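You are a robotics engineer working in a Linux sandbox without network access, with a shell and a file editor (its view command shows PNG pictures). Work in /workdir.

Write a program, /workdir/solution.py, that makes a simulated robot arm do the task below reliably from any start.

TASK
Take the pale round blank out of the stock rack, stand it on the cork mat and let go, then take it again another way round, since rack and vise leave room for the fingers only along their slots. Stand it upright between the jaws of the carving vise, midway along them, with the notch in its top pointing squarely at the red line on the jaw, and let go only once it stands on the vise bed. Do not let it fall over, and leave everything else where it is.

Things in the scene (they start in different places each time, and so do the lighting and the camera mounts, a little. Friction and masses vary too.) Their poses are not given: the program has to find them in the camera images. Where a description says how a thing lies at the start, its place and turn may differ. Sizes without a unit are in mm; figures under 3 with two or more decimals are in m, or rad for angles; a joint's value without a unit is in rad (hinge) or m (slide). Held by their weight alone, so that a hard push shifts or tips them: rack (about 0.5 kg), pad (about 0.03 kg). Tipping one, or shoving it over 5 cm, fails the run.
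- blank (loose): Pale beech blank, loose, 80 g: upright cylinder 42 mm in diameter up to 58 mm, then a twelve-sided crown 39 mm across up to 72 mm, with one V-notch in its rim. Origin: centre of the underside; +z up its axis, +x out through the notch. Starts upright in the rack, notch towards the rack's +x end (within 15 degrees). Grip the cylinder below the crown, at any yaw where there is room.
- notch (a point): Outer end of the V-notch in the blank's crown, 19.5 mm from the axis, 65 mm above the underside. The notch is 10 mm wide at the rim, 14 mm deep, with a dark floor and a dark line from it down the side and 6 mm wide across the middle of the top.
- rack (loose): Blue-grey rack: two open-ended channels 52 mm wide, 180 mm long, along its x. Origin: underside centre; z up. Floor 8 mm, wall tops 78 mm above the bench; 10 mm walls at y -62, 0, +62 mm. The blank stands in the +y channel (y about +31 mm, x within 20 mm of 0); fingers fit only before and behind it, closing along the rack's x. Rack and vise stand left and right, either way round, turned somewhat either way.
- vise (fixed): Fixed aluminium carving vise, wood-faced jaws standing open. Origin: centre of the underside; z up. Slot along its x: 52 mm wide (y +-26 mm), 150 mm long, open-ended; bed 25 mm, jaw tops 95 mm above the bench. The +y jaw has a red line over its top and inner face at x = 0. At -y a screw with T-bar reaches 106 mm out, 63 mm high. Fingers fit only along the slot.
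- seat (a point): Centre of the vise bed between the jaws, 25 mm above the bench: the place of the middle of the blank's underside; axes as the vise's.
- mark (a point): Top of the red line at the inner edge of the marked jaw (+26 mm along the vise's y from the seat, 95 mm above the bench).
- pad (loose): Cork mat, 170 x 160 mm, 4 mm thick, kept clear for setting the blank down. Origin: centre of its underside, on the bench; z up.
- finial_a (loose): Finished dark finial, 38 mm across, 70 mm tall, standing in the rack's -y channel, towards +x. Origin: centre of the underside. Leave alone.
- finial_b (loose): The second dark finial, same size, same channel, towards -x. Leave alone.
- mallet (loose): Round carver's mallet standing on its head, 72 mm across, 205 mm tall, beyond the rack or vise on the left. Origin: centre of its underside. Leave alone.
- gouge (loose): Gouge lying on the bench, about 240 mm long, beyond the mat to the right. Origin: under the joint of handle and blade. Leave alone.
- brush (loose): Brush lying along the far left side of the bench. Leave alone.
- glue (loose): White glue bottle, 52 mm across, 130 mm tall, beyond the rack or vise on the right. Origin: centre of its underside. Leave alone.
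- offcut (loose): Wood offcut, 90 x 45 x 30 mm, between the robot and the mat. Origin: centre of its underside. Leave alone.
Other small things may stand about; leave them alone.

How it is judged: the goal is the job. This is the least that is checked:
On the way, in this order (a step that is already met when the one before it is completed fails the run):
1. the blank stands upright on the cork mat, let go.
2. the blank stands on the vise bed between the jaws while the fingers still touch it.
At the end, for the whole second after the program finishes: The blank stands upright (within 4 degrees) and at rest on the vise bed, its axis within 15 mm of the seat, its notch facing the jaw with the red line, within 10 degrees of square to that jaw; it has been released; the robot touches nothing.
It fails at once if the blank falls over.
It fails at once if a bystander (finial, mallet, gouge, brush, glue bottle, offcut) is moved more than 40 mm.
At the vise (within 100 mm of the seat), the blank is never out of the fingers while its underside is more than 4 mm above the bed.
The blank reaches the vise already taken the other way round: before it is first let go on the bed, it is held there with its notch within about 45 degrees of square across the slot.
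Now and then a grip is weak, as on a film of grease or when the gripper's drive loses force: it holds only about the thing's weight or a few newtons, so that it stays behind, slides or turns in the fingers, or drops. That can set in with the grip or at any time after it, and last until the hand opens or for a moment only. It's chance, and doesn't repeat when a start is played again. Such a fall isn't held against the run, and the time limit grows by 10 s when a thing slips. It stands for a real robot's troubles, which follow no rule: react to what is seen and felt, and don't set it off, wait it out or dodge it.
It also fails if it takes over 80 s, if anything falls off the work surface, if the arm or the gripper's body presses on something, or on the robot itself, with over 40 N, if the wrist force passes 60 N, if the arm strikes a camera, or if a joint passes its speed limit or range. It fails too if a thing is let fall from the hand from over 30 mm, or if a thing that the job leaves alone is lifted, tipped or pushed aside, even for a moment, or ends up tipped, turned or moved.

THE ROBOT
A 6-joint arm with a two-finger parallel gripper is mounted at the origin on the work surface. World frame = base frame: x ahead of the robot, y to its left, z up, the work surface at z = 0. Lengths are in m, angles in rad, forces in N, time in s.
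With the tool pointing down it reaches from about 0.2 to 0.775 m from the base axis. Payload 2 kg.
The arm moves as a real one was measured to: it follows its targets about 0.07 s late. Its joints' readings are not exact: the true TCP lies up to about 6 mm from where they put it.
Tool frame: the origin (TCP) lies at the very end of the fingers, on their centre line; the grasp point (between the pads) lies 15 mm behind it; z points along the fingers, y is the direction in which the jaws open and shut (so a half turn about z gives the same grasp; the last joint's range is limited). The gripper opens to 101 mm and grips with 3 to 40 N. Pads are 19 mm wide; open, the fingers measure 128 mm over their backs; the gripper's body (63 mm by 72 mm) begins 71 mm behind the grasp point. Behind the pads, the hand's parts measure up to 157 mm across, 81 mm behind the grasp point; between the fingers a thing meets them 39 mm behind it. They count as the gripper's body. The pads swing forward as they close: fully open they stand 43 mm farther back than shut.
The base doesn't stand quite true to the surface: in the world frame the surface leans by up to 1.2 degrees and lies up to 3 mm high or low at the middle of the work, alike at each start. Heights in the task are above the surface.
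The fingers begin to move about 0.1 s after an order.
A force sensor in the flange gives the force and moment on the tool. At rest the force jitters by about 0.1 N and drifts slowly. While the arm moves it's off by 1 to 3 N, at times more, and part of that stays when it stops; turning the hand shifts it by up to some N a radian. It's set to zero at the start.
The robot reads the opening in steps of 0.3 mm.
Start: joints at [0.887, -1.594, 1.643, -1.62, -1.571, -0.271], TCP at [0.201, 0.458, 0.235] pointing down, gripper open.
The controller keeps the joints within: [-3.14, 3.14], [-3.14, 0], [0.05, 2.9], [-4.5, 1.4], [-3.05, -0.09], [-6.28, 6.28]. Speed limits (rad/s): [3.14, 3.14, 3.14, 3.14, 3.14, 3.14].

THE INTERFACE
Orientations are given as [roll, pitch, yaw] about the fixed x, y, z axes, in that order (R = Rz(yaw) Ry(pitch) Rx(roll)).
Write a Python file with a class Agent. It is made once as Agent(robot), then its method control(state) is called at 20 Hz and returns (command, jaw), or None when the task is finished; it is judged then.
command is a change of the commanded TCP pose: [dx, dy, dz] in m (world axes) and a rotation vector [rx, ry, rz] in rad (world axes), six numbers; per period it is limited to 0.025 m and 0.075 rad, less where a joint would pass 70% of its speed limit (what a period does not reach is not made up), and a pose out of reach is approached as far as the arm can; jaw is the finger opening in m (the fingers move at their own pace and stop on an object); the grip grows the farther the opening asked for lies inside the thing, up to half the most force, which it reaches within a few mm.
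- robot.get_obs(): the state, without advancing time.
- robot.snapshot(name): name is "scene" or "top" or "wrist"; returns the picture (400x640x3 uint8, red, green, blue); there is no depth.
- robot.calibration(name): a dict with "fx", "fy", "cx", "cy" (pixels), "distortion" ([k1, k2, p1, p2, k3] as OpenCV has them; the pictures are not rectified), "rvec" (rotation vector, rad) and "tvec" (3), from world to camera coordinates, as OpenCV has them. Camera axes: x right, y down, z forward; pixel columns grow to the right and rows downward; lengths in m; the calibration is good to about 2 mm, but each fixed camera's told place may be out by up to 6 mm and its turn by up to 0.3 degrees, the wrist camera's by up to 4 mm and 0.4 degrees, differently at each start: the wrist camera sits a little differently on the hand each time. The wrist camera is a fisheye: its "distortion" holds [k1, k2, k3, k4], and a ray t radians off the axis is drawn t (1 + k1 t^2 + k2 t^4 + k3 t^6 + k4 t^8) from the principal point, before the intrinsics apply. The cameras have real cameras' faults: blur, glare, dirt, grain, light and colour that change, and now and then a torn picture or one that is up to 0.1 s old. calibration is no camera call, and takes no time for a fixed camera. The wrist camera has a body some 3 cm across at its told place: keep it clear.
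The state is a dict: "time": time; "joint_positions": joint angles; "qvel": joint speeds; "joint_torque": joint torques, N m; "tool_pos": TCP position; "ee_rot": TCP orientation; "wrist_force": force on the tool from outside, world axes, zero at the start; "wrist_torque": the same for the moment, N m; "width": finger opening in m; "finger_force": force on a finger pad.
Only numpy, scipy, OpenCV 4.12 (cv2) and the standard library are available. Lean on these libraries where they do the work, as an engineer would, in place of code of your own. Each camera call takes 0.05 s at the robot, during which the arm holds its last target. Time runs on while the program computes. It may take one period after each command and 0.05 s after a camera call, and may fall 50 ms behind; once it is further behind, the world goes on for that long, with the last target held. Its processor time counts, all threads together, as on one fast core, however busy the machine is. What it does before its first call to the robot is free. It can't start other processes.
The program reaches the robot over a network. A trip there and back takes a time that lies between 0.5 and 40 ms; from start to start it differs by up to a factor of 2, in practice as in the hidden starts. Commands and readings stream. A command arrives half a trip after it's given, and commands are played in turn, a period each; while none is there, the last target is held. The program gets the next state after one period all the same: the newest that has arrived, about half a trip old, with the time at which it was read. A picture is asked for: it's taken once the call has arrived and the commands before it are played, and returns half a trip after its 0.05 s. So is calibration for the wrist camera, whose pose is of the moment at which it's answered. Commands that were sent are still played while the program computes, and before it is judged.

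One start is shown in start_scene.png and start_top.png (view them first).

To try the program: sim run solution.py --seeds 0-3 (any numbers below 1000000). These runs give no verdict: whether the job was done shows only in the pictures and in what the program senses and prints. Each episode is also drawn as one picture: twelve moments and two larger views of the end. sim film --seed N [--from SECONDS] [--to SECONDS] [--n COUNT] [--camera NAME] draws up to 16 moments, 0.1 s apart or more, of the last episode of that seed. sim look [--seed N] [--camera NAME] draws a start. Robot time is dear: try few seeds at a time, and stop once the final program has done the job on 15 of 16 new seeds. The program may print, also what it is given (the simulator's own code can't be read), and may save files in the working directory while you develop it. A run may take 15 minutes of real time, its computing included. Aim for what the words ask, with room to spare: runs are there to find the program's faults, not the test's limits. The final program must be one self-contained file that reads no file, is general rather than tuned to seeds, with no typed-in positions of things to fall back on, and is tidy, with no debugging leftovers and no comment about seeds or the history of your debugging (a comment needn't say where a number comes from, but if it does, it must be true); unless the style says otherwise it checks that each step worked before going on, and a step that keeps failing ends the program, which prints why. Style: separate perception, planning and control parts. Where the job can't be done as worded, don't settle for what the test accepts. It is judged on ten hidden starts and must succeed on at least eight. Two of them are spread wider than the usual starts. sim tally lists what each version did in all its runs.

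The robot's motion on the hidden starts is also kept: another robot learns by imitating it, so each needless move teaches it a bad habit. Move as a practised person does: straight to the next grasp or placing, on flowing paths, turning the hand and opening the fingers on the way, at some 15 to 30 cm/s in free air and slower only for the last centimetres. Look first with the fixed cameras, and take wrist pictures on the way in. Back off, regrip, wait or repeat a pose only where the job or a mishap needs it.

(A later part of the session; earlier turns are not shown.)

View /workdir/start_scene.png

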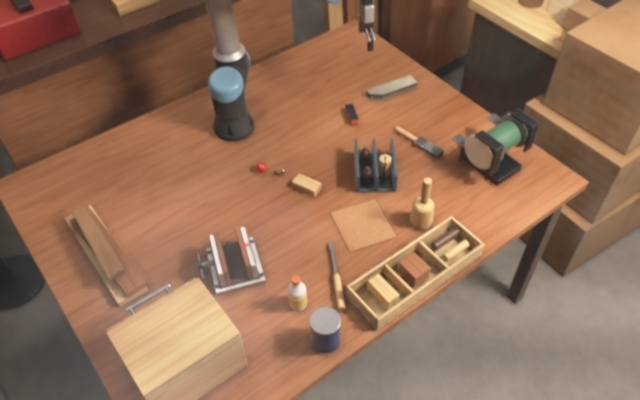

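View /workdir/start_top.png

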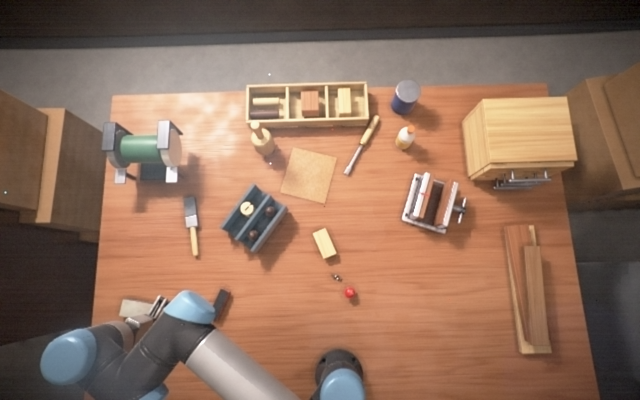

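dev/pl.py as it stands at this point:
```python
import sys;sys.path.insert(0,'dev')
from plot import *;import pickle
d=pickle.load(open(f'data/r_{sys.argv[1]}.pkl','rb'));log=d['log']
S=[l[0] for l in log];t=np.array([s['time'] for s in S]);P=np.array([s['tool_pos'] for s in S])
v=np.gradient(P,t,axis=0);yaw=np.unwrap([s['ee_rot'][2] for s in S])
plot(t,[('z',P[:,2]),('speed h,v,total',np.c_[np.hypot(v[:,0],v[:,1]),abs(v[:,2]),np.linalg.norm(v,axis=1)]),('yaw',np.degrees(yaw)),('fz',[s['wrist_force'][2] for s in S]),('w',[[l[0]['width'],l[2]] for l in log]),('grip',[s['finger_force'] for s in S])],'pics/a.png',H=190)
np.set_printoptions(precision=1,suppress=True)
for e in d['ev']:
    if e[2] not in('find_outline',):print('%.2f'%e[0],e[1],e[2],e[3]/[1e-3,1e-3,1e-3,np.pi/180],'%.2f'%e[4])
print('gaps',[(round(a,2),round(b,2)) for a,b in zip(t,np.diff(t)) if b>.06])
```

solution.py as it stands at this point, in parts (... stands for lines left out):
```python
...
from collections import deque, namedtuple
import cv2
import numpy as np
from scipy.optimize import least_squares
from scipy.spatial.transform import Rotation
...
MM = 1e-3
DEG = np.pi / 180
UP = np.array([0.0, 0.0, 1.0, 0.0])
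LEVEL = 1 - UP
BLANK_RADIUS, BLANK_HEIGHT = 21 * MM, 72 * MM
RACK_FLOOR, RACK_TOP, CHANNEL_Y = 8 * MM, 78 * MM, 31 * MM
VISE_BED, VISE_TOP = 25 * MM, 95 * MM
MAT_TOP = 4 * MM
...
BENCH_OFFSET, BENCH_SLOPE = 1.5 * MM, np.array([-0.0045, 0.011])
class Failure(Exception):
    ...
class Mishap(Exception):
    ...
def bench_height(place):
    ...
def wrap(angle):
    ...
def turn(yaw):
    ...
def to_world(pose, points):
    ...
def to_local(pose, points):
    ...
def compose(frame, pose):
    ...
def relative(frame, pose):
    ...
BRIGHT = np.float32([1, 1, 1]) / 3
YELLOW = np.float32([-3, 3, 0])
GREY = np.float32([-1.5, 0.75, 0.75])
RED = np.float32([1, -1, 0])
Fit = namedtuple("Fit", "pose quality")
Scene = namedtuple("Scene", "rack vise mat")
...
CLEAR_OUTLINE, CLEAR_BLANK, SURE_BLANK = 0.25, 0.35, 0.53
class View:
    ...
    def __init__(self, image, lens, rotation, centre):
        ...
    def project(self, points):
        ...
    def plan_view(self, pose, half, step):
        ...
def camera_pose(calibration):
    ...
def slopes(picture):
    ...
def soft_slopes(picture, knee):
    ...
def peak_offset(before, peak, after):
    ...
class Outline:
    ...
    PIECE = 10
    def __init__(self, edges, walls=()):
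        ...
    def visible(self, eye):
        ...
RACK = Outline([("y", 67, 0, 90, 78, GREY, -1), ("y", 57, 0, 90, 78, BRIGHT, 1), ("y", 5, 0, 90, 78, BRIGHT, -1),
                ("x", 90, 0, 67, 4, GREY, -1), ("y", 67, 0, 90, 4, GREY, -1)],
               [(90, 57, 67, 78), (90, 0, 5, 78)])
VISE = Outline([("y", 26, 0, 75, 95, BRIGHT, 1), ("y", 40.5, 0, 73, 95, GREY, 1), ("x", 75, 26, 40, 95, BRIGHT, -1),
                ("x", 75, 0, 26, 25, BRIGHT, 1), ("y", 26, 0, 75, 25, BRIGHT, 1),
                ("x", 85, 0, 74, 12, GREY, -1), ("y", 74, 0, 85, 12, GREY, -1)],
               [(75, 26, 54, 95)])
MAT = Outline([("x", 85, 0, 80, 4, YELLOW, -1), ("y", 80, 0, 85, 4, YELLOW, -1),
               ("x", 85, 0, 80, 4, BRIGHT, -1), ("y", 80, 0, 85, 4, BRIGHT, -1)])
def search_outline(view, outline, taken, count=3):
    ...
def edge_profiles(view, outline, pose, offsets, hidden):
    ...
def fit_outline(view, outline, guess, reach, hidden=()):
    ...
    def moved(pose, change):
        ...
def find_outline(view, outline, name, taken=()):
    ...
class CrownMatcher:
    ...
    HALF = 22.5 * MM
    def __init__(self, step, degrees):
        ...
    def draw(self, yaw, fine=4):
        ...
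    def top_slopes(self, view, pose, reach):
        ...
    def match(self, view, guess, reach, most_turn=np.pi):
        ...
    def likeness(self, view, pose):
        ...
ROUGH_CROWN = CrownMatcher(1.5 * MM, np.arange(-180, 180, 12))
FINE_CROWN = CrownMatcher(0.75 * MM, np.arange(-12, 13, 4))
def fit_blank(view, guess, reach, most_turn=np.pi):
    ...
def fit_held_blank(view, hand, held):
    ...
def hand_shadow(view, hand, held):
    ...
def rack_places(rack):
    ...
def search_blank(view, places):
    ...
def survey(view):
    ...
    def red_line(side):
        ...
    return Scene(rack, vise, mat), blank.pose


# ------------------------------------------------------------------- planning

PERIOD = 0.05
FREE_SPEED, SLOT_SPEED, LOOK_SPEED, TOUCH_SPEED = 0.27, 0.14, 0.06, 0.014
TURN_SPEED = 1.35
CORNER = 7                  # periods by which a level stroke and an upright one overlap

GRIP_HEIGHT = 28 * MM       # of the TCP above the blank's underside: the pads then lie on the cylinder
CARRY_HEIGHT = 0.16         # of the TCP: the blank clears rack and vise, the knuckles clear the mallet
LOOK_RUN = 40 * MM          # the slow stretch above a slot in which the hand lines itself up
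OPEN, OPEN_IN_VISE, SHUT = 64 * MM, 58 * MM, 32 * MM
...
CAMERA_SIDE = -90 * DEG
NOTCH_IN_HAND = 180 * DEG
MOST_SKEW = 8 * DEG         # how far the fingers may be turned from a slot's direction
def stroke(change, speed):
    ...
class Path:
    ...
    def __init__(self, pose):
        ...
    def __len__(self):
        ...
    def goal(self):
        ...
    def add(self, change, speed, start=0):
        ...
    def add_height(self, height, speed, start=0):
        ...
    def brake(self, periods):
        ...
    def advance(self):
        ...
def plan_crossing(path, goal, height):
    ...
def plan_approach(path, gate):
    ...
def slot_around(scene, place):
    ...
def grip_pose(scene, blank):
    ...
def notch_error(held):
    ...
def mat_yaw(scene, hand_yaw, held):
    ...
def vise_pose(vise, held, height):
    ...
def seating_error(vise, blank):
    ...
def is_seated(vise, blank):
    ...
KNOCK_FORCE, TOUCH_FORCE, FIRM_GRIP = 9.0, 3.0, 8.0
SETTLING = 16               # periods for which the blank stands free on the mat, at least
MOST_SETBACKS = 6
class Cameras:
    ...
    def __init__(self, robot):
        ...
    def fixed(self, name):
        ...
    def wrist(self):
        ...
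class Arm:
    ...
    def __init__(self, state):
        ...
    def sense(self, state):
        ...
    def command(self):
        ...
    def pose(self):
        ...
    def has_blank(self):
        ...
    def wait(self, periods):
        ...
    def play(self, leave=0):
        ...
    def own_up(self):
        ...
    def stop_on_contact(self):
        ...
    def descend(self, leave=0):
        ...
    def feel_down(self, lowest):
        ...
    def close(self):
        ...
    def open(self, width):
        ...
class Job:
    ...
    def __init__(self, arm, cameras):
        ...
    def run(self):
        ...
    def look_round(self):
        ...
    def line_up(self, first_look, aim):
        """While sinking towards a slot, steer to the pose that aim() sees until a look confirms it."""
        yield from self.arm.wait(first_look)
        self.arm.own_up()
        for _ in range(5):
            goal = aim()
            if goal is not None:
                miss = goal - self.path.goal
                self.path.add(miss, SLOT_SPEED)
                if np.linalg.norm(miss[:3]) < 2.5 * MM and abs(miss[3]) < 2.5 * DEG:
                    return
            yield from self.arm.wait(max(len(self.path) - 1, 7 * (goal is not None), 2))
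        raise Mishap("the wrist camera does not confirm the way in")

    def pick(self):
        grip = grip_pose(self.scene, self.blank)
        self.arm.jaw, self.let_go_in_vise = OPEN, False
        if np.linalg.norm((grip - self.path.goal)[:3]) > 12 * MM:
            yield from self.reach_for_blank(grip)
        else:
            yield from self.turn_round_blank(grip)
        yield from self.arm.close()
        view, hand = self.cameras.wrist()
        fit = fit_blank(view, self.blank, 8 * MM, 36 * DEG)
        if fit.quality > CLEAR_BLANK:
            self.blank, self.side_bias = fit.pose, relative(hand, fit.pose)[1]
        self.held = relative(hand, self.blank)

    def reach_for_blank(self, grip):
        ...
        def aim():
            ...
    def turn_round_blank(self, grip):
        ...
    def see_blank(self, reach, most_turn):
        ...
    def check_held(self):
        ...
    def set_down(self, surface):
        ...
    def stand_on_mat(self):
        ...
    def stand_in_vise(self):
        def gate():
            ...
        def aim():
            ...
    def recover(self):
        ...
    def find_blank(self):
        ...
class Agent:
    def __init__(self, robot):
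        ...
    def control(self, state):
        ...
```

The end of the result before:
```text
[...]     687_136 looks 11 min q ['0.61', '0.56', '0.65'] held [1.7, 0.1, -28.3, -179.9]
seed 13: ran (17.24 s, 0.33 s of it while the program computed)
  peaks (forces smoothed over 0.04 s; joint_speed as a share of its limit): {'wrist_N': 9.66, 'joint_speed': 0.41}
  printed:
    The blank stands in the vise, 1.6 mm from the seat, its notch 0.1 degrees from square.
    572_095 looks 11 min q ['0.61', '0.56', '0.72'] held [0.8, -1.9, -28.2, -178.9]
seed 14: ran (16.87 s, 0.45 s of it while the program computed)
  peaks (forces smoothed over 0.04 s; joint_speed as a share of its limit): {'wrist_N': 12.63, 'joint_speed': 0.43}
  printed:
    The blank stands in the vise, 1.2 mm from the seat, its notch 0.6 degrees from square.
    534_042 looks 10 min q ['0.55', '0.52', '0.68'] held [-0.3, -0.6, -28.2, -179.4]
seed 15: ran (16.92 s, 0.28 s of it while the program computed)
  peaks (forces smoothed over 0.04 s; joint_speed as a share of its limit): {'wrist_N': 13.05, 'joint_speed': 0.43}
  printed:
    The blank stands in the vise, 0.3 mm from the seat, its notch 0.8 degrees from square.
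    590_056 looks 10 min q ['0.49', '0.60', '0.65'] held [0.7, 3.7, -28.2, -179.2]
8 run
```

```bash
cd /workdir; cat > dev/inject.py <<'E'


# ---- development fault injection (loosens the jaw behind the program's back)
_B = Agent
class Agent(_B):
    n = 0; was = False; z0 = 0; done = set(); k = 0
    def control(self, state):
        r = _B.control(self, state)
        if r is None: return r
        c, jaw = r; g = self.arm.gripping
        if g and not self.was: self.n += 1; self.z0 = state['tool_pos'][2]; self.k = 0; self.live = True
        self.was = g; self.k += 1
        f = PLAN.get(self.n)
        if g and f and self.live:
            kind, a = f
            if kind == 'slide':      # blank stays put for the first a mm of the lift
                if self.k <= 5: self.arm.path.pose = self.arm.path.pose - np.r_[c[:3], c[5]]; self.arm.path.steps = np.r_[[self.arm.path.last_step], self.arm.path.steps]; return c * 0, .0435
                if self.k <= 5 + 20:
                    self.arm.path.steps = np.r_[[self.arm.path.last_step], self.arm.path.steps]; self.arm.path.pose = self.arm.path.pose - self.arm.path.last_step
                    d = np.array([0, 0, a[0] * MM, a[1] * DEG]) / 12 * (self.k <= 17)
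                    self.arm.path.pose = self.arm.path.pose + d
                    if self.k <= 17: self.arm.path.steps[:10] -= d / 10
                    return np.r_[d[:3], 0, 0, d[3]], (.0435 if self.k <= 19 else jaw)
            if kind == 'behind':
                if state['tool_pos'][2] < self.z0 + .035: return c, .0435
                self.live = False
            if kind == 'weak' and self.k > 20: return c, a
        return c, jaw
E
mk(){ (cat solution.py dev/tail.py dev/inject.py; echo "PLAN = $2") > dev/inj_$1.py; }
mk a "{1:('behind',0),3:('behind',0)}"; mk b "{1:('weak',.0415),2:('weak',.0415)}"
sim run dev/inj_a.py --seeds 3 | grep -v drawn; sim run dev/inj_b.py --seeds 5 | grep -v drawn; sim film --seed 12 --from 5.5 --to 12 --n 12 --camera scene
```

```text
seed 3: ran (22.6 s, 0.33 s of it while the program computed)
  peaks (forces smoothed over 0.04 s; joint_speed as a share of its limit): {'wrist_N': 9.52, 'joint_speed': 0.42}
  printed:
    Setback at 5.4 s: the blank slipped out of the fingers.
    Setback at 13.8 s: the blank slipped out of the fingers.
    The blank stands in the vise, 1.0 mm from the seat, its notch 0.1 degrees from square.
    606_012 looks 17 min q ['0.49', '0.59', '0.66'] held [-0.0, -0.1, -28.2, 179.4]
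1 run
seed 5: ran (16.35 s, 0.16 s of it while the program computed)
  peaks (forces smoothed over 0.04 s; joint_speed as a share of its limit): {'wrist_N': 10.05, 'joint_speed': 0.43}
  printed:
    The blank stands in the vise, 0.7 mm from the seat, its notch 0.2 degrees from square.
    630_014 looks 11 min q ['0.51', '0.51', '0.70'] held [2.9, -0.1, -28.3, -178.2]
1 run
picture: /workdir/pics/part_0_12.png
```

View /workdir/pics/part_0_12.png

```bash
cd /workdir; python3 dev/pl.py 630_014 >/dev/null; cp pics/a.png pics/b.png; python3 dev/pl.py 606_012 | tail -32
```

View /workdir/pics/a.png

View /workdir/pics/b.png

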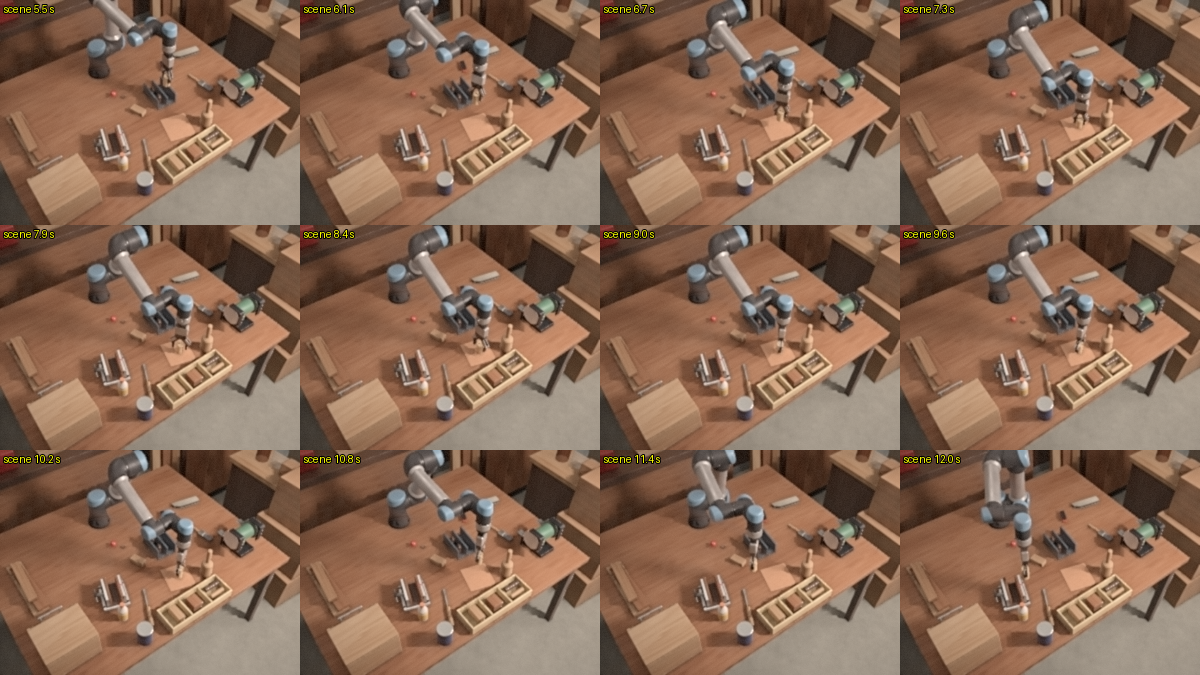

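```text
0.01 fit_blank <genexpr> [378.8 292.5  10.5 -19.5] 0.69
0.01 fit_blank <genexpr> [320.8 258.3  10.5 -15.3] 0.25
3.27 fit_blank aim [375.6 292.6  10.5 -20.1] 0.68
3.89 fit_blank aim [375.6 292.8  10.5 -19.7] 0.68
4.76 fit_blank pick [375.4 293.1  10.5 -19.5] 0.60
6.03 fit_blank find_blank [375.8 292.4  10.5 -19.3] 0.69
6.74 fit_blank aim [375.6 292.6  10.5 -20. ] 0.69
7.66 fit_blank pick [375.7 292.8  10.5 -19.5] 0.59
9.53 fit_blank fit_held_blank [564.2  63.4 131.8  28. ] 0.65
9.53 fit_held_blank check_held [ -0.1  -0.3 -27.9  88.6] 0.65
10.83 fit_blank fit_held_blank [606.3  12.    2.5  36.3] 0.59
10.83 fit_held_blank check_held [ -0.1  -0.4 -28.3  88.4] 0.59
12.70 fit_blank see_blank [605.8  12.1   2.9  38. ] 0.54
13.12 fit_blank pick [605.9  11.7   2.9  37.9] 0.53
14.38 fit_blank find_blank [605.9  11.4   2.9  37.6] 0.72
15.15 fit_blank aim [605.7  11.5   2.9  38.3] 0.69
16.07 fit_blank pick [605.8  11.5   2.9  38.1] 0.49
18.28 fit_blank fit_held_blank [ 557.8 -292.7  133.2 -266.3] 0.60
18.28 fit_held_blank check_held [ -0.   -0.1 -28.2 179.2] 0.60
18.28 fit_outline aim [ 553.9 -289.3   -4.2    5.8] 0.66
18.89 fit_blank fit_held_blank [ 553.8 -289.2  102.5   95.8] 0.60
18.89 fit_held_blank check_held [ -0.   -0.1 -28.3 179.1] 0.60
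18.89 fit_outline aim [ 553.9 -289.2   -4.2    5.6] 0.70
20.21 fit_blank fit_held_blank [ 553.9 -289.8   20.5   95.9] 0.60
20.21 fit_held_blank check_held [ -0.   -0.3 -28.5 179.4] 0.60
21.23 fit_blank see_blank [ 553.7 -290.2   20.8   95.7] 0.68
gaps [(np.float64(0.01), np.float64(0.57)), (np.float64(3.28), np.float64(0.12)), (np.float64(3.89), np.float64(0.12)), (np.float64(4.76), np.float64(0.12)), (np.float64(6.02), np.float64(0.12)), (np.float64(6.74), np.float64(0.12)), (np.float64(7.66), np.float64(0.12)), (np.float64(9.52), np.float64(0.11)), (np.float64(10.83), np.float64(0.12)), (np.float64(12.7), np.float64(0.12)), (np.float64(13.12), np.float64(0.12)), (np.float64(14.38), np.float64(0.12)), (np.float64(15.15), np.float64(0.12)), (np.float64(16.07), np.float64(0.12)), (np.float64(18.28), np.float64(0.11)), (np.float64(18.89), np.float64(0.12)), (np.float64(20.21), np.float64(0.12))]
```

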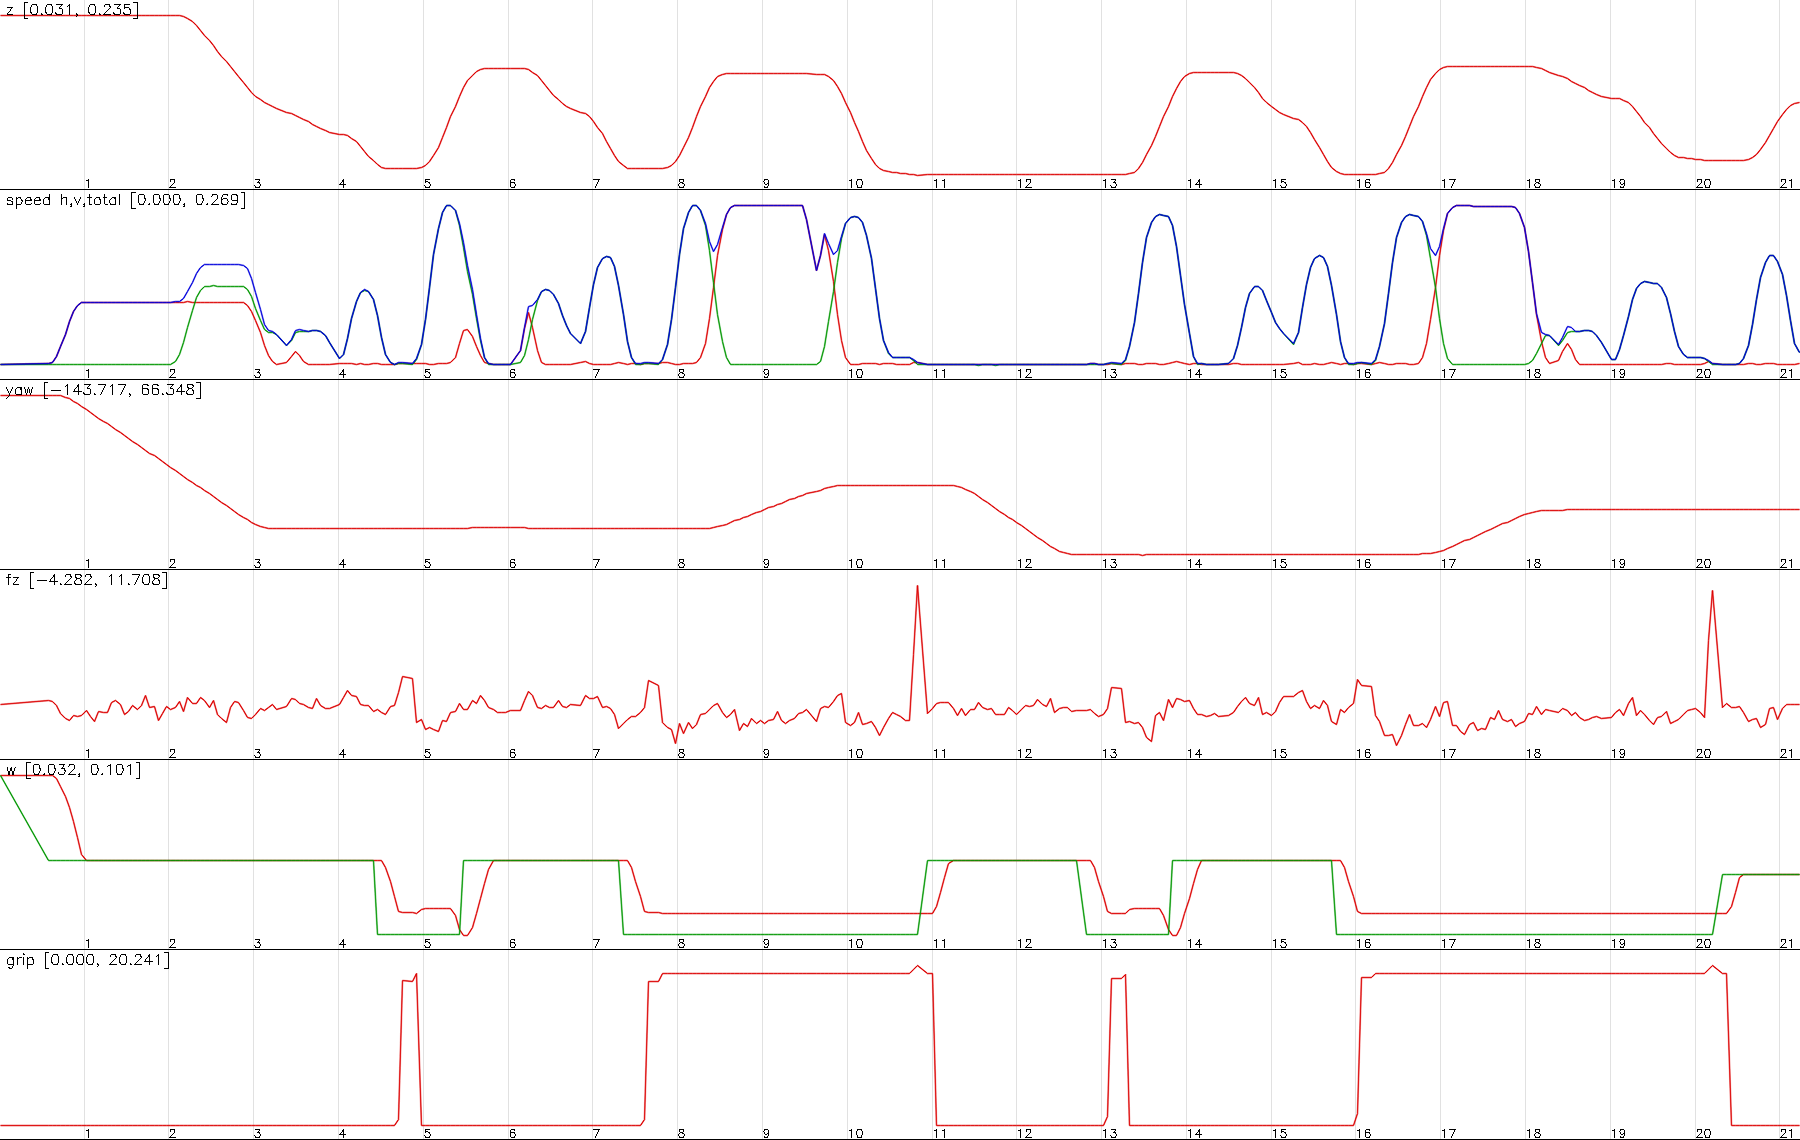

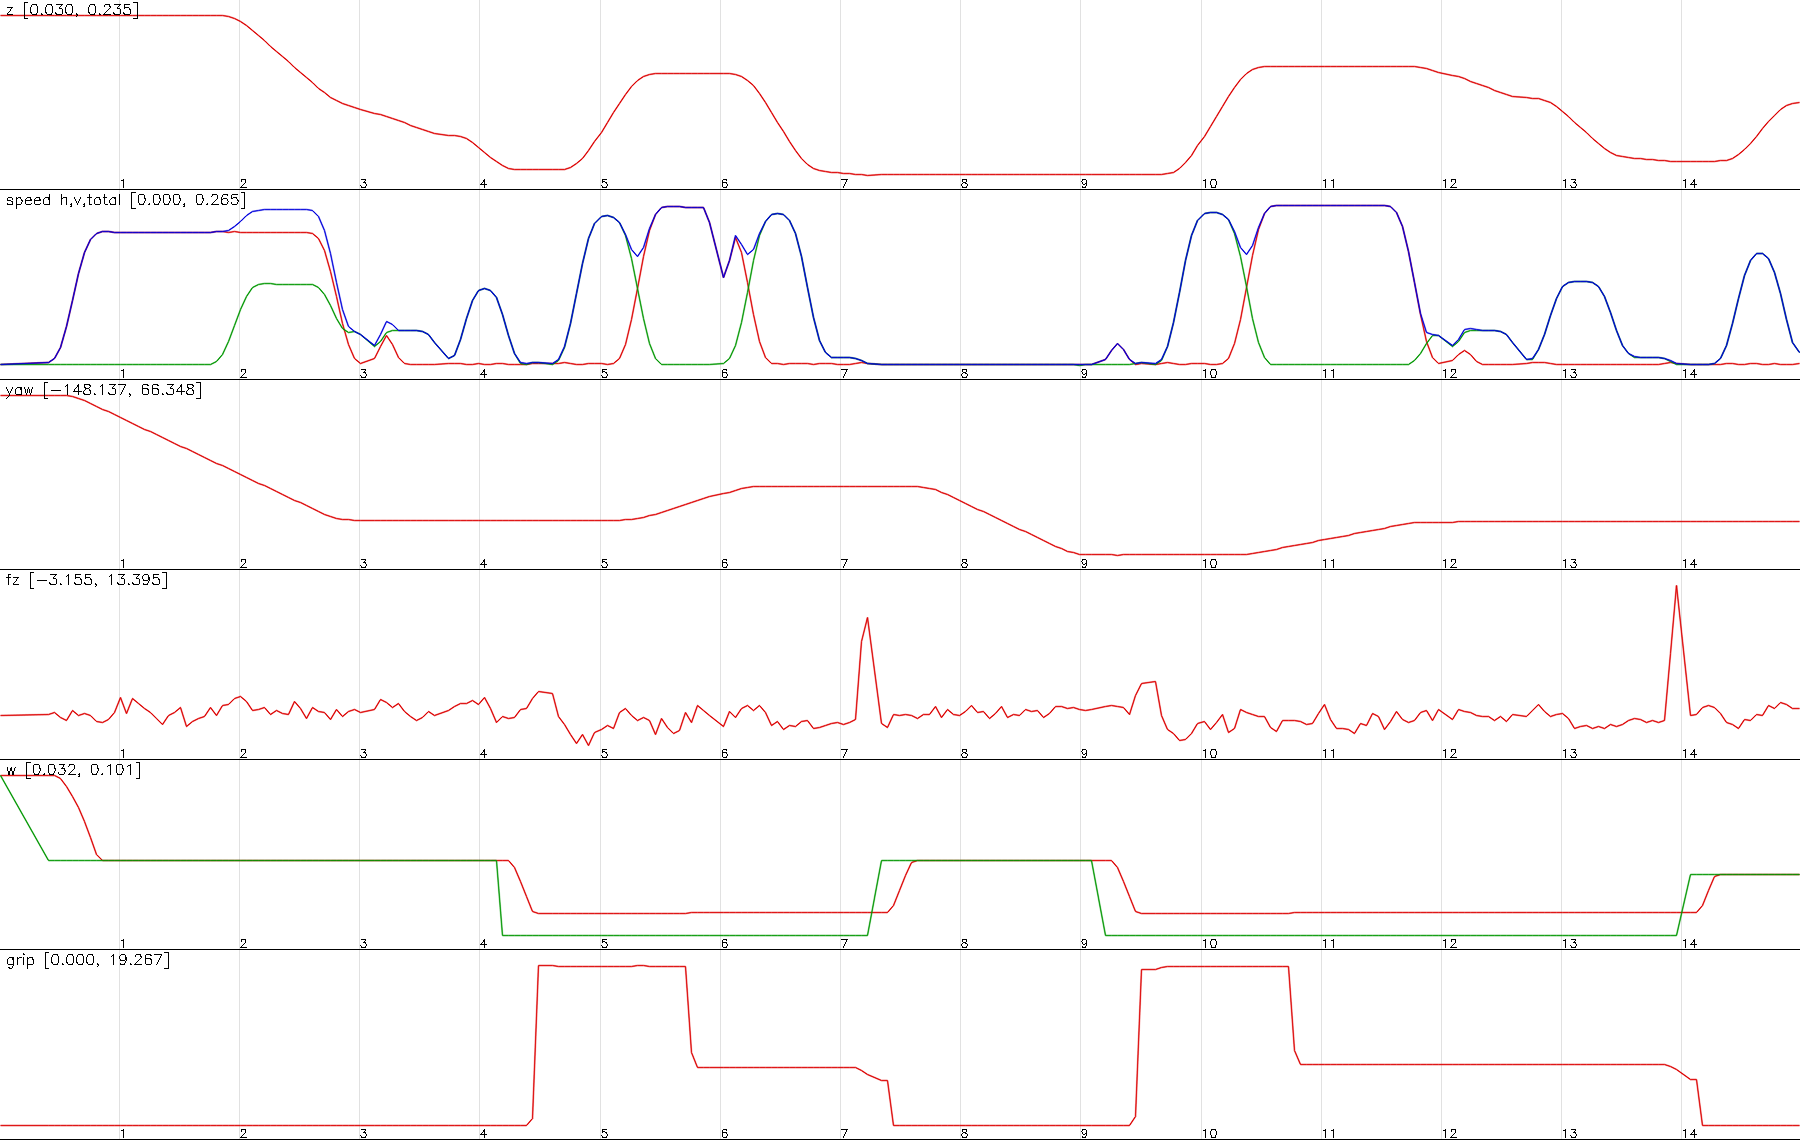

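```bash
cd /workdir; python3 - <<'E'
s=open('solution.py').read()
def rep(a,b):
    global s
    assert s.count(a)==1,(s.count(a),a); s=s.replace(a,b)
rep("TURN_SPEED = 1.35","TURN_SPEED = 1.45")
rep('''            yield from self.arm.wait(max(len(self.path) - 1, 7 * (goal is not None), 2))
''','''                steering = len(stroke(miss, SLOT_SPEED))
            yield from self.arm.wait(max(len(self.path) - 4, steering + 3))
''')
rep('''            goal = aim()
''','''            goal, steering = aim(), 0
''')
rep('''        if np.linalg.norm((grip - self.path.goal)[:3]) > 12 * MM:
            yield from self.reach_for_blank(grip)
        else:
            yield from self.turn_round_blank(grip)
''','''        over_blank = relative(self.blank, self.path.goal)
        if np.linalg.norm(over_blank[:2]) < 12 * MM and over_blank[2] < BLANK_HEIGHT:
            yield from self.turn_round_blank(grip)
        else:
            yield from self.reach_for_blank(grip)
''')
open('solution.py','w').write(s)
s=open('dev/inject.py').read()
s=s.replace("            if kind == 'weak'","""            if kind == 'drop' and self.k > 30 and self.arm.path.pose[2] < .046:
                self.m = getattr(self, 'm', 0) + 1
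                if self.m < 6: return c * [1, 1, 0, 1, 1, 1] if False else c, .05
                self.live = False
            if kind == 'weak'""")
open('dev/inject.py','w').write(s)
E
mk(){ (cat solution.py dev/tail.py dev/inject.py; echo "PLAN = $2") > dev/inj_$1.py; }
mk a "{1:('slide',(16,10)),2:('slide',(19,5))}"; mk b "{1:('weak',.04188),2:('weak',.04188)}"; mk c "{1:('slide',(28,0)),2:('slide',(6,22))}"
sim run dev/inj_a.py --seeds 3 | grep -v drawn; python3 dev/pl.py 606_012 | grep -v "fit_blank fit_held"; sim run dev/inj_c.py --seeds 9 | grep -v drawn;  python3 dev/pl.py 522_086 | grep -v "fit_blank fit_held"; cp pics/a.png pics/b.png; sim run dev/inj_b.py --seeds 5 | grep -v drawn; python3 dev/pl.py 630_014| grep -v "fit_blank fit_held"
```

View /workdir/pics/a.png

```text
seed 3: ran (22.64 s, 0.6 s of it while the program computed)
  peaks (forces smoothed over 0.04 s; joint_speed as a share of its limit): {'wrist_N': 43.76, 'joint_speed': 0.53}
  printed:
    Setback at 6.9 s: the blank met something on the way down.
    The blank stands in the vise, 1.7 mm from the seat, its notch 0.2 degrees from square.
    606_012 looks 18 min q ['0.45', '0.36', '0.63'] held [-2.4, -0.2, -28.2, 178.8]
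1 run
0.01 fit_blank <genexpr> [378.8 292.5  10.5 -19.5] 0.69
0.01 fit_blank <genexpr> [320.8 258.3  10.5 -15.3] 0.25
3.11 fit_blank aim [375.6 292.6  10.5 -20. ] 0.68
3.58 fit_blank aim [375.6 292.7  10.5 -20. ] 0.67
4.44 fit_blank pick [375.4 293.2  10.5 -19.8] 0.61
6.31 fit_held_blank check_held [ -0.2   0.  -44.7  80.1] 0.69
6.88 fit_held_blank check_held [ -0.2  -2.6 -38.2  80.9] 0.53
8.19 fit_held_blank check_held [ -0.2  -3.2 -36.7  81.4] 0.45
9.82 fit_held_blank check_held [ -0.2  -1.9 -36.5  77.3] 0.46
10.54 fit_held_blank check_held [ -0.2  -3.4 -36.1  79.1] 0.36
12.53 fit_blank see_blank [605.9  26.5   2.9   7.1] 0.65
12.94 fit_blank pick [606.8  26.5   2.9   6. ] 0.53
14.06 fit_held_blank check_held [ -3.6   0.5 -47.6 142.9] 0.60
14.47 fit_held_blank check_held [ -3.6  -0.  -47.3 142.5] 0.62
15.69 fit_blank see_blank [606.   27.2   2.9   5.9] 0.46
16.11 fit_blank pick [606.1  27.4   2.9   6.2] 0.45
18.42 fit_held_blank check_held [ -2.4  -0.2 -28.2 178.9] 0.56
18.42 fit_outline aim [ 554.  -289.5   -4.2    5.9] 0.63
18.88 fit_held_blank check_held [ -2.4  -0.2 -28.2 178.5] 0.56
18.88 fit_outline aim [ 553.9 -289.3   -4.2    5.8] 0.67
20.20 fit_held_blank check_held [ -2.4  -0.4 -28.6 178.8] 0.56
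21.22 fit_blank see_blank [ 554.1 -291.    20.8   96.1] 0.66
gaps [(np.float64(0.01), np.float64(0.55)), (np.float64(3.11), np.float64(0.12)), (np.float64(3.58), np.float64(0.12)), (np.float64(4.44), np.float64(0.12)), (np.float64(6.31), np.float64(0.12)), (np.float64(6.88), np.float64(0.17)), (np.float64(8.19), np.float64(0.17)), (np.float64(9.82), np.float64(0.17)), (np.float64(10.54), np.float64(0.18)), (np.float64(12.52), np.float64(0.12)), (np.float64(12.94), np.float64(0.12)), (np.float64(14.06), np.float64(0.12)), (np.float64(14.48), np.float64(0.12)), (np.float64(15.69), np.float64(0.12)), (np.float64(16.11), np.float64(0.11)), (np.float64(18.42), np.float64(0.12)), (np.float64(18.88), np.float64(0.12)), (np.float64(20.2), np.float64(0.12))]
seed 9: stopped at 6.09 s: the force at the wrist passed 60 N (6.09 s, 0.22 s of it while the program computed)
  peaks (forces smoothed over 0.04 s; joint_speed as a share of its limit): {'wrist_N': 65.89, 'joint_speed': 0.35}
1 run
0.01 fit_blank <genexpr> [436.6 305.4  10.5  28.1] 0.72
0.01 fit_blank <genexpr> [444.7 227.2  10.5 -71.3] 0.24
2.33 fit_blank aim [425.8 297.8  10.5  27.2] 0.71
2.94 fit_blank aim [425.7 298.2  10.5  26.5] 0.67
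3.81 fit_blank pick [424.4 297.3  10.5  26.8] 0.61
5.83 fit_held_blank check_held [ -0.2  -1.4 -28.6  76.1] 0.54
7.15 fit_held_blank check_held [ -0.2  -1.3 -28.7  76. ] 0.44
9.22 fit_blank see_blank [519.5 -86.7   2.2  66.6] 0.64
9.63 fit_blank pick [519.7 -86.9   2.2  66.4] 0.63
11.45 fit_held_blank check_held [  1.5  -1.4 -28.2 178.6] 0.57
11.45 fit_outline aim [ 585.2 -275.3   -4.2   16.9] 0.59
12.07 fit_held_blank check_held [  1.5  -1.4 -28.2 178.5] 0.55
12.07 fit_outline aim [ 585.1 -275.3   -4.2   17. ] 0.64
13.38 fit_held_blank check_held [  1.5  -1.7 -28.4 179.7] 0.64
14.40 fit_blank see_blank [ 584.6 -276.1   20.8  107.8] 0.74
gaps [(np.float64(0.01), np.float64(0.42)), (np.float64(2.33), np.float64(0.12)), (np.float64(2.94), np.float64(0.12)), (np.float64(3.81), np.float64(0.12)), (np.float64(5.83), np.float64(0.12)), (np.float64(7.15), np.float64(0.17)), (np.float64(9.22), np.float64(0.12)), (np.float64(9.63), np.float64(0.12)), (np.float64(11.45), np.float64(0.12)), (np.float64(12.07), np.float64(0.12)), (np.float64(13.38), np.float64(0.12))]
seed 5: ran (16.12 s, 0.18 s of it while the program computed)
  peaks (forces smoothed over 0.04 s; joint_speed as a share of its limit): {'wrist_N': 4.46, 'joint_speed': 0.46}
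  printed:
    The blank stands in the vise, 0.5 mm from the seat, its notch 0.2 degrees from square.
    630_014 looks 11 min q ['0.50', '0.49', '0.60'] held [2.9, -0.1, -28.3, -179.4]
1 run
0.01 fit_blank <genexpr> [634.3 242.5   9.1 -11. ] 0.70
0.01 fit_blank <genexpr> [ 658.1  164.6    9.1 -145.2] 0.28
2.88 fit_blank aim [629.9 237.2   9.1 -12.9] 0.70
3.35 fit_blank aim [629.7 237.    9.1 -12.6] 0.70
4.22 fit_blank pick [629.7 236.6   9.1 -12.5] 0.59
5.63 fit_held_blank check_held [  0.5  -0.  -28.1  88.6] 0.59
7.25 fit_held_blank check_held [  0.5  -0.1 -24.7  89.1] 0.49
9.02 fit_blank see_blank [623.4  15.9   2.7  33.8] 0.56
9.43 fit_blank pick [623.6  16.1   2.7  34.1] 0.50
11.90 fit_held_blank check_held [   2.9   -0.1  -27.9 -179.7] 0.58
11.90 fit_outline aim [ 492.6 -335.1   -4.4  -11.5] 0.60
12.37 fit_held_blank check_held [   2.9   -0.2  -28.  -179.4] 0.56
12.37 fit_outline aim [ 492.5 -335.1   -4.4  -11.4] 0.63
13.73 fit_held_blank check_held [   2.9   -0.4  -27.7 -179.4] 0.57
14.75 fit_blank see_blank [ 492.3 -334.6   20.6 -281.7] 0.69
gaps [(np.float64(0.01), np.float64(0.43)), (np.float64(2.88), np.float64(0.12)), (np.float64(3.35), np.float64(0.12)), (np.float64(4.22), np.float64(0.12)), (np.float64(5.63), np.float64(0.12)), (np.float64(7.25), np.float64(0.12)), (np.float64(9.02), np.float64(0.12)), (np.float64(9.43), np.float64(0.12)), (np.float64(11.9), np.float64(0.12)), (np.float64(12.37), np.float64(0.12)), (np.float64(13.73), np.float64(0.12))]
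```

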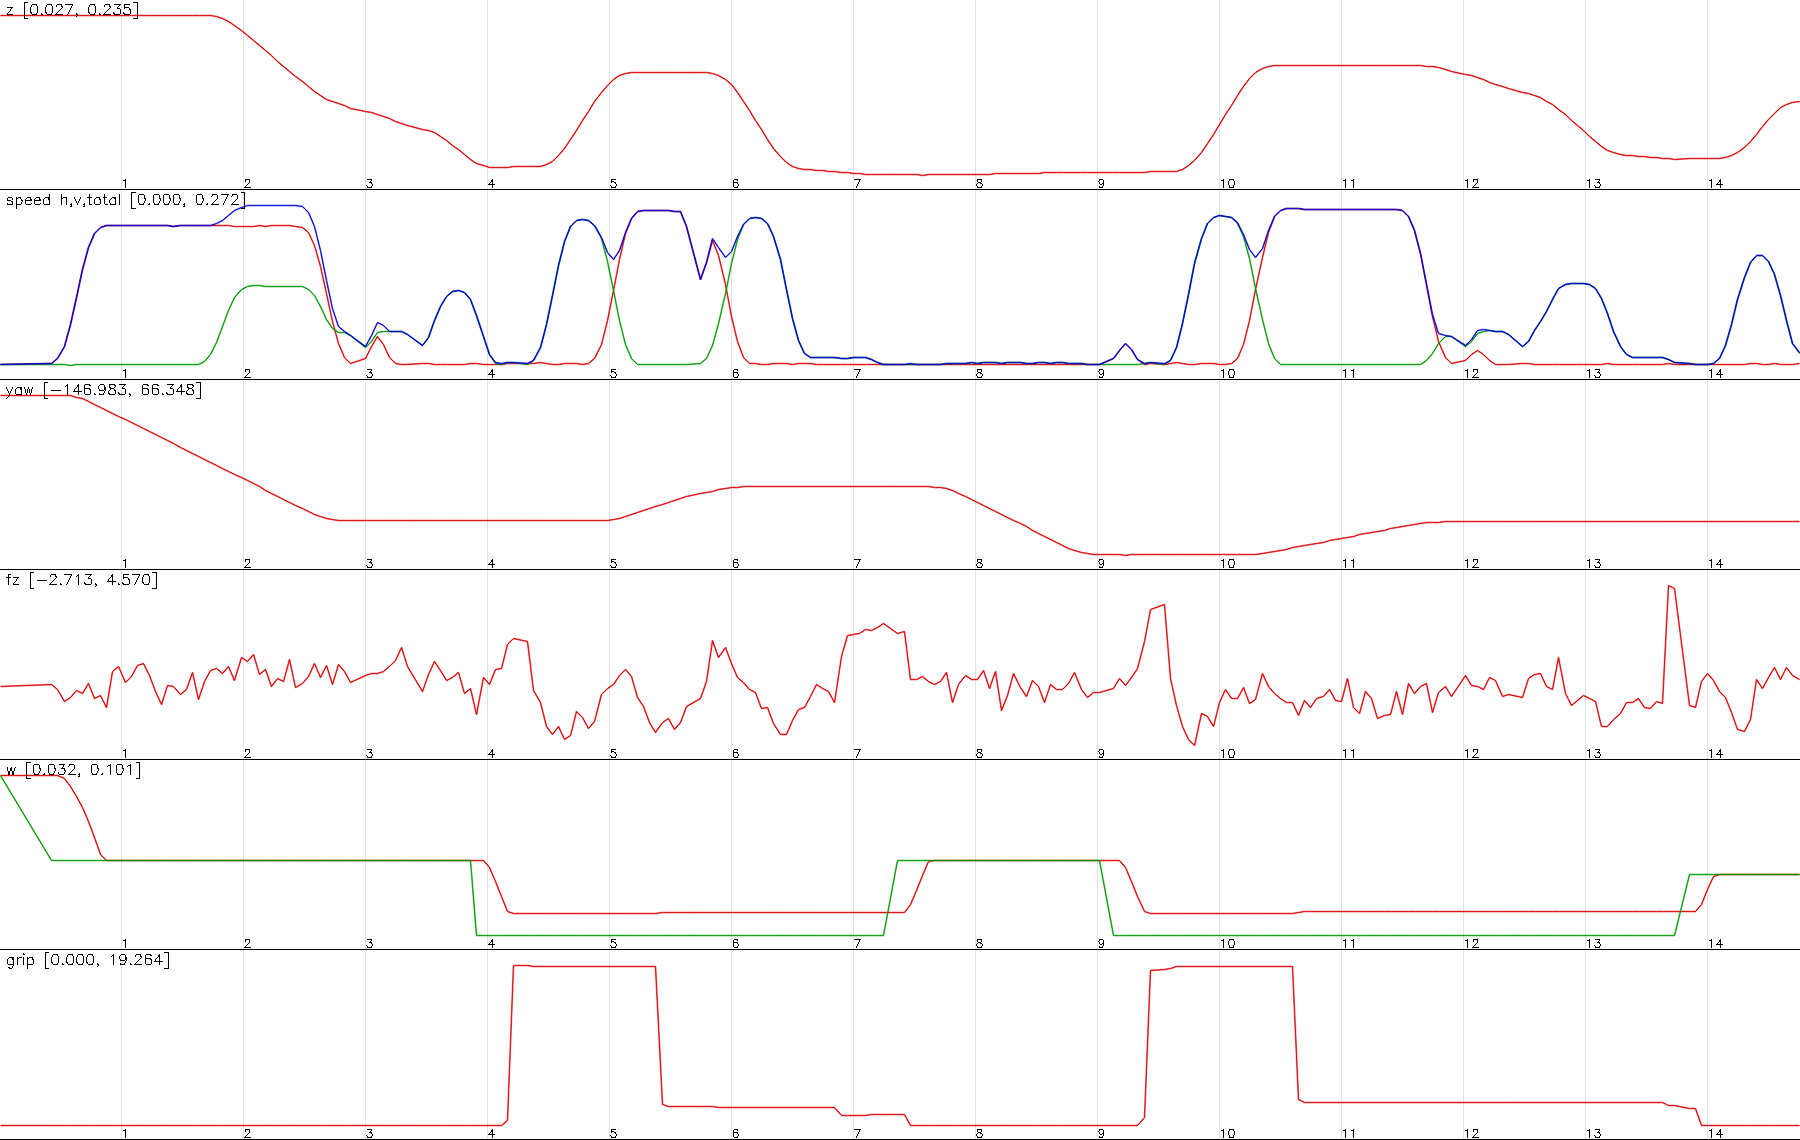

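```bash
cd /workdir; python3 - <<'E'
import pickle,numpy as np
d=pickle.load(open('data/r_606_012.pkl','rb'))
print('rack',d['scene'][0].round(3),'mat',d['scene'][2].round(3))
for s,p,j in d['log']:
    if 6.2<s['time']<7:print(round(s['time'],2),s['tool_pos'].round(3),s['wrist_force'][2].round(1))
E
cat > dev/inject.py <<'E'


# ---- development fault injection (loosens the jaw behind the program's back)
_B = Agent
class Agent(_B):
    n = 0; was = False; queue = []; k = 0
    def control(self, state):
        if self.queue:
            d, jaw = self.queue.pop(0); self.arm.path.pose = self.arm.path.pose + d
            if not self.queue: self.arm.path.steps[:10] -= self.total / 10
            return np.r_[d[:3], 0, 0, d[3]], jaw
        r = _B.control(self, state)
        if r is None: return r
        c, jaw = r; g = self.arm.gripping
        if g and not self.was: self.n += 1; self.k = 0; self.live = True
        self.was = g; self.k += 1
        f = PLAN.get(self.n)
        if g and f and self.live:
            kind, a = f
            if kind == 'slide':
                self.total = np.array([0, 0, a[0] * MM, a[1] * DEG]); z = np.zeros(4); self.live = False
                self.queue = [(z, .046)] * 5 + [(self.total / 10, .046)] * 10 + [(z, .046)] * 2 + [(z, jaw)] * 5
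            if kind == 'drop' and self.k > 30 and self.arm.path.pose[2] < .044:
                self.total = z = np.zeros(4); self.live = False
                self.arm.path.steps = np.zeros((12, 4))
                self.queue = [(z, jaw)] * 3 + [(z, .05)] * 8 + [(UP * .006, .05)] * 10 + [(z, jaw)] * 8
        return c, jaw
E
mk(){ (cat solution.py dev/tail.py dev/inject.py; echo "PLAN = $2") > dev/inj_$1.py; }
mk a "{1:('slide',(16,10)),2:('slide',(19,5))}"; mk c "{1:('slide',(28,0)),2:('slide',(6,22)),3:('slide',(29,0))}"; mk d "{1:('drop',0)}"
sim run dev/inj_a.py --seeds 3 | grep -v drawn; python3 dev/pl.py 606_012 | grep -v "fit_blank fit_held\|gaps"; sim run dev/inj_c.py --seeds 9 | grep -v drawn;  python3 dev/pl.py 522_086 | grep -v "fit_blank fit_held\|gaps"; cp pics/a.png pics/b.png; sim run dev/inj_d.py --seeds 5 | grep -v drawn; python3 dev/pl.py 630_014| grep -v "fit_blank fit_held\|gaps"
```

```text
rack [ 0.386  0.258  0.003 -0.339] mat [ 0.606  0.012 -0.001  0.233]
6.21 [0.375 0.293 0.096] -1.7
6.26 [0.376 0.293 0.108] -1.9
6.31 [0.376 0.293 0.119] -2.4
6.42 [0.377 0.292 0.138] -2.9
6.47 [0.378 0.29  0.143] -3.0
6.53 [0.381 0.286 0.149] -0.5
6.58 [0.387 0.28  0.152] 1.3
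6.62 [0.394 0.272 0.151] 1.1
6.67 [0.401 0.262 0.145] 0.3
6.72 [0.41  0.252 0.136] -1.1
6.78 [0.418 0.242 0.124] -0.8
6.83 [0.428 0.232 0.114] 46.9
6.88 [0.436 0.222 0.104] 33.3
seed 3: ran (18.65 s, 0.47 s of it while the program computed)
  peaks (forces smoothed over 0.04 s; joint_speed as a share of its limit): {'wrist_N': 8.77, 'joint_speed': 0.47}
  printed:
    The blank stands in the vise, 1.4 mm from the seat, its notch 0.4 degrees from square.
    606_012 looks 11 min q ['0.49', '0.62', '0.64'] held [1.1, -0.1, -47.7, 175.7]
1 run
0.01 fit_blank <genexpr> [378.8 292.5  10.5 -19.5] 0.69
0.01 fit_blank <genexpr> [320.8 258.3  10.5 -15.3] 0.25
3.22 fit_blank aim [375.6 292.6  10.5 -20.1] 0.68
3.68 fit_blank aim [375.5 292.7  10.5 -20.1] 0.67
4.55 fit_blank pick [375.3 293.2  10.5 -19.7] 0.60
7.52 fit_held_blank check_held [ -0.2   0.1 -44.8  78.7] 0.69
8.78 fit_held_blank check_held [ -0.2   0.  -45.1  78.7] 0.67
10.75 fit_blank see_blank [605.8  12.2   2.9  28.4] 0.49
11.17 fit_blank pick [605.7  11.8   2.9  28. ] 0.51
14.47 fit_held_blank check_held [  1.1   0.1 -47.7 176.3] 0.62
14.47 fit_outline aim [ 553.9 -289.2   -4.2    5.6] 0.65
15.04 fit_held_blank check_held [  1.1   0.  -47.7 175.5] 0.66
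15.04 fit_outline aim [ 554.3 -289.3   -4.2    5.7] 0.64
16.36 fit_held_blank check_held [  1.1  -0.1 -48.  175.7] 0.63
17.27 fit_blank see_blank [ 554.2 -290.7   20.8   96.2] 0.65
seed 9: ran (24.3 s, 0.35 s of it while the program computed)
  peaks (forces smoothed over 0.04 s; joint_speed as a share of its limit): {'wrist_N': 18.32, 'joint_speed': 0.46}
  printed:
    Setback at 13.4 s: the blank has turned in the fingers.
    The blank stands in the vise, 0.8 mm from the seat, its notch 0.6 degrees from square.
    522_086 looks 16 min q ['0.58', '0.42', '0.53'] held [1.3, -1.6, -57.8, -179.8]
1 run
0.01 fit_blank <genexpr> [436.6 305.4  10.5  28.1] 0.72
0.01 fit_blank <genexpr> [444.7 227.2  10.5 -71.3] 0.24
2.26 fit_blank aim [425.8 297.8  10.5  27.2] 0.71
2.73 fit_blank aim [425.8 298.2  10.5  27. ] 0.67
3.59 fit_blank pick [424.5 297.3  10.5  27.1] 0.61
6.72 fit_held_blank check_held [ -0.3  -1.  -57.8  75.3] 0.51
8.03 fit_held_blank check_held [ -0.3  -1.2 -57.9  76.3] 0.42
10.05 fit_blank see_blank [519.4 -86.4   2.2  66.8] 0.63
10.47 fit_blank pick [519.6 -86.6   2.2  66.3] 0.64
13.38 fit_held_blank check_held [  1.4  -1.2 -34.1 157.7] 0.60
14.40 fit_held_blank check_held [  1.4  -1.3 -34.4 157.5] 0.65
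15.62 fit_held_blank check_held [  1.4  -1.3 -34.3 157.1] 0.57
16.73 fit_blank see_blank [521.  -87.7   2.2  95.1] 0.64
17.15 fit_blank pick [521.  -87.9   2.2  95.1] 0.58
20.07 fit_held_blank check_held [  1.3  -1.8 -57.8 179.9] 0.57
20.07 fit_outline aim [ 585.  -275.5   -4.2   16.8] 0.64
20.78 fit_held_blank check_held [  1.3  -1.8 -57.8 179.6] 0.59
20.78 fit_outline aim [ 585.4 -275.3   -4.2   16.9] 0.53
22.10 fit_held_blank check_held [   1.3   -1.9  -58.  -179.8] 0.64
22.92 fit_blank see_blank [ 585.1 -276.1   20.8 -252.5] 0.74
seed 5: ran (24.82 s, 0.42 s of it while the program computed)
  peaks (forces smoothed over 0.04 s; joint_speed as a share of its limit): {'wrist_N': 13.12, 'joint_speed': 0.44}
  printed:
    Setback at 8.0 s: the blank slipped out of the fingers.
    Setback at 12.4 s: the blank slipped out of the fingers.
    The blank stands in the vise, 0.4 mm from the seat, its notch 1.0 degrees from square.
    630_014 looks 19 min q ['0.32', '0.49', '0.65'] held [1.9, -0.3, -28.2, 179.9]
1 run
0.01 fit_blank <genexpr> [634.3 242.5   9.1 -11. ] 0.70
0.01 fit_blank <genexpr> [ 658.1  164.6    9.1 -145.2] 0.28
2.99 fit_blank aim [629.9 237.2   9.1 -13. ] 0.69
3.46 fit_blank aim [629.7 237.    9.1 -12.6] 0.69
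4.33 fit_blank pick [629.7 236.6   9.1 -12.4] 0.59
5.74 fit_held_blank check_held [  0.5  -0.1 -28.3  89.2] 0.57
8.76 fit_blank find_blank [646.3 250.6   9.1 -11.5] 0.32
8.76 fit_blank <genexpr> [585.6 261.7   9.1 164.8] 0.37
8.76 fit_blank <genexpr> [589.  195.9   9.1 149.3] 0.37
8.76 fit_blank <genexpr> [ 563.6 -349.2   20.6 -187.5] 0.24
8.76 fit_blank <genexpr> [628.6  13.    0.8  31.5] 0.71
10.56 fit_blank aim [623.7  15.6   0.8  32.2] 0.72
11.03 fit_blank aim [623.6  15.8   0.8  31.2] 0.70
11.89 fit_blank pick [623.5  16.    0.8  32.8] 0.49
13.01 fit_blank find_blank [623.5  16.4   0.8  31. ] 0.70
13.43 fit_blank aim [623.5  16.5   0.8  31.8] 0.71
14.34 fit_blank pick [623.3  16.3   0.8  32.5] 0.49
15.16 fit_held_blank check_held [   0.4   -0.7  -28.4 -178. ] 0.49
16.62 fit_held_blank check_held [   0.4   -0.6  -28.1 -179.4] 0.49
17.73 fit_blank see_blank [ 629.1   13.2    2.7 -305.8] 0.59
18.15 fit_blank pick [ 629.3   13.1    2.7 -305.3] 0.52
20.61 fit_held_blank check_held [  1.9  -0.2 -28.2 179.8] 0.56
20.61 fit_outline aim [ 492.7 -335.2   -4.4  -11.8] 0.74
21.07 fit_held_blank check_held [  1.9  -0.1 -28.1 180. ] 0.56
21.07 fit_outline aim [ 492.6 -334.9   -4.4  -11.6] 0.65
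22.44 fit_held_blank check_held [  1.9  -0.3 -28.3 179.9] 0.56
23.45 fit_blank see_blank [ 492.2 -334.9   20.6   77.5] 0.68
```

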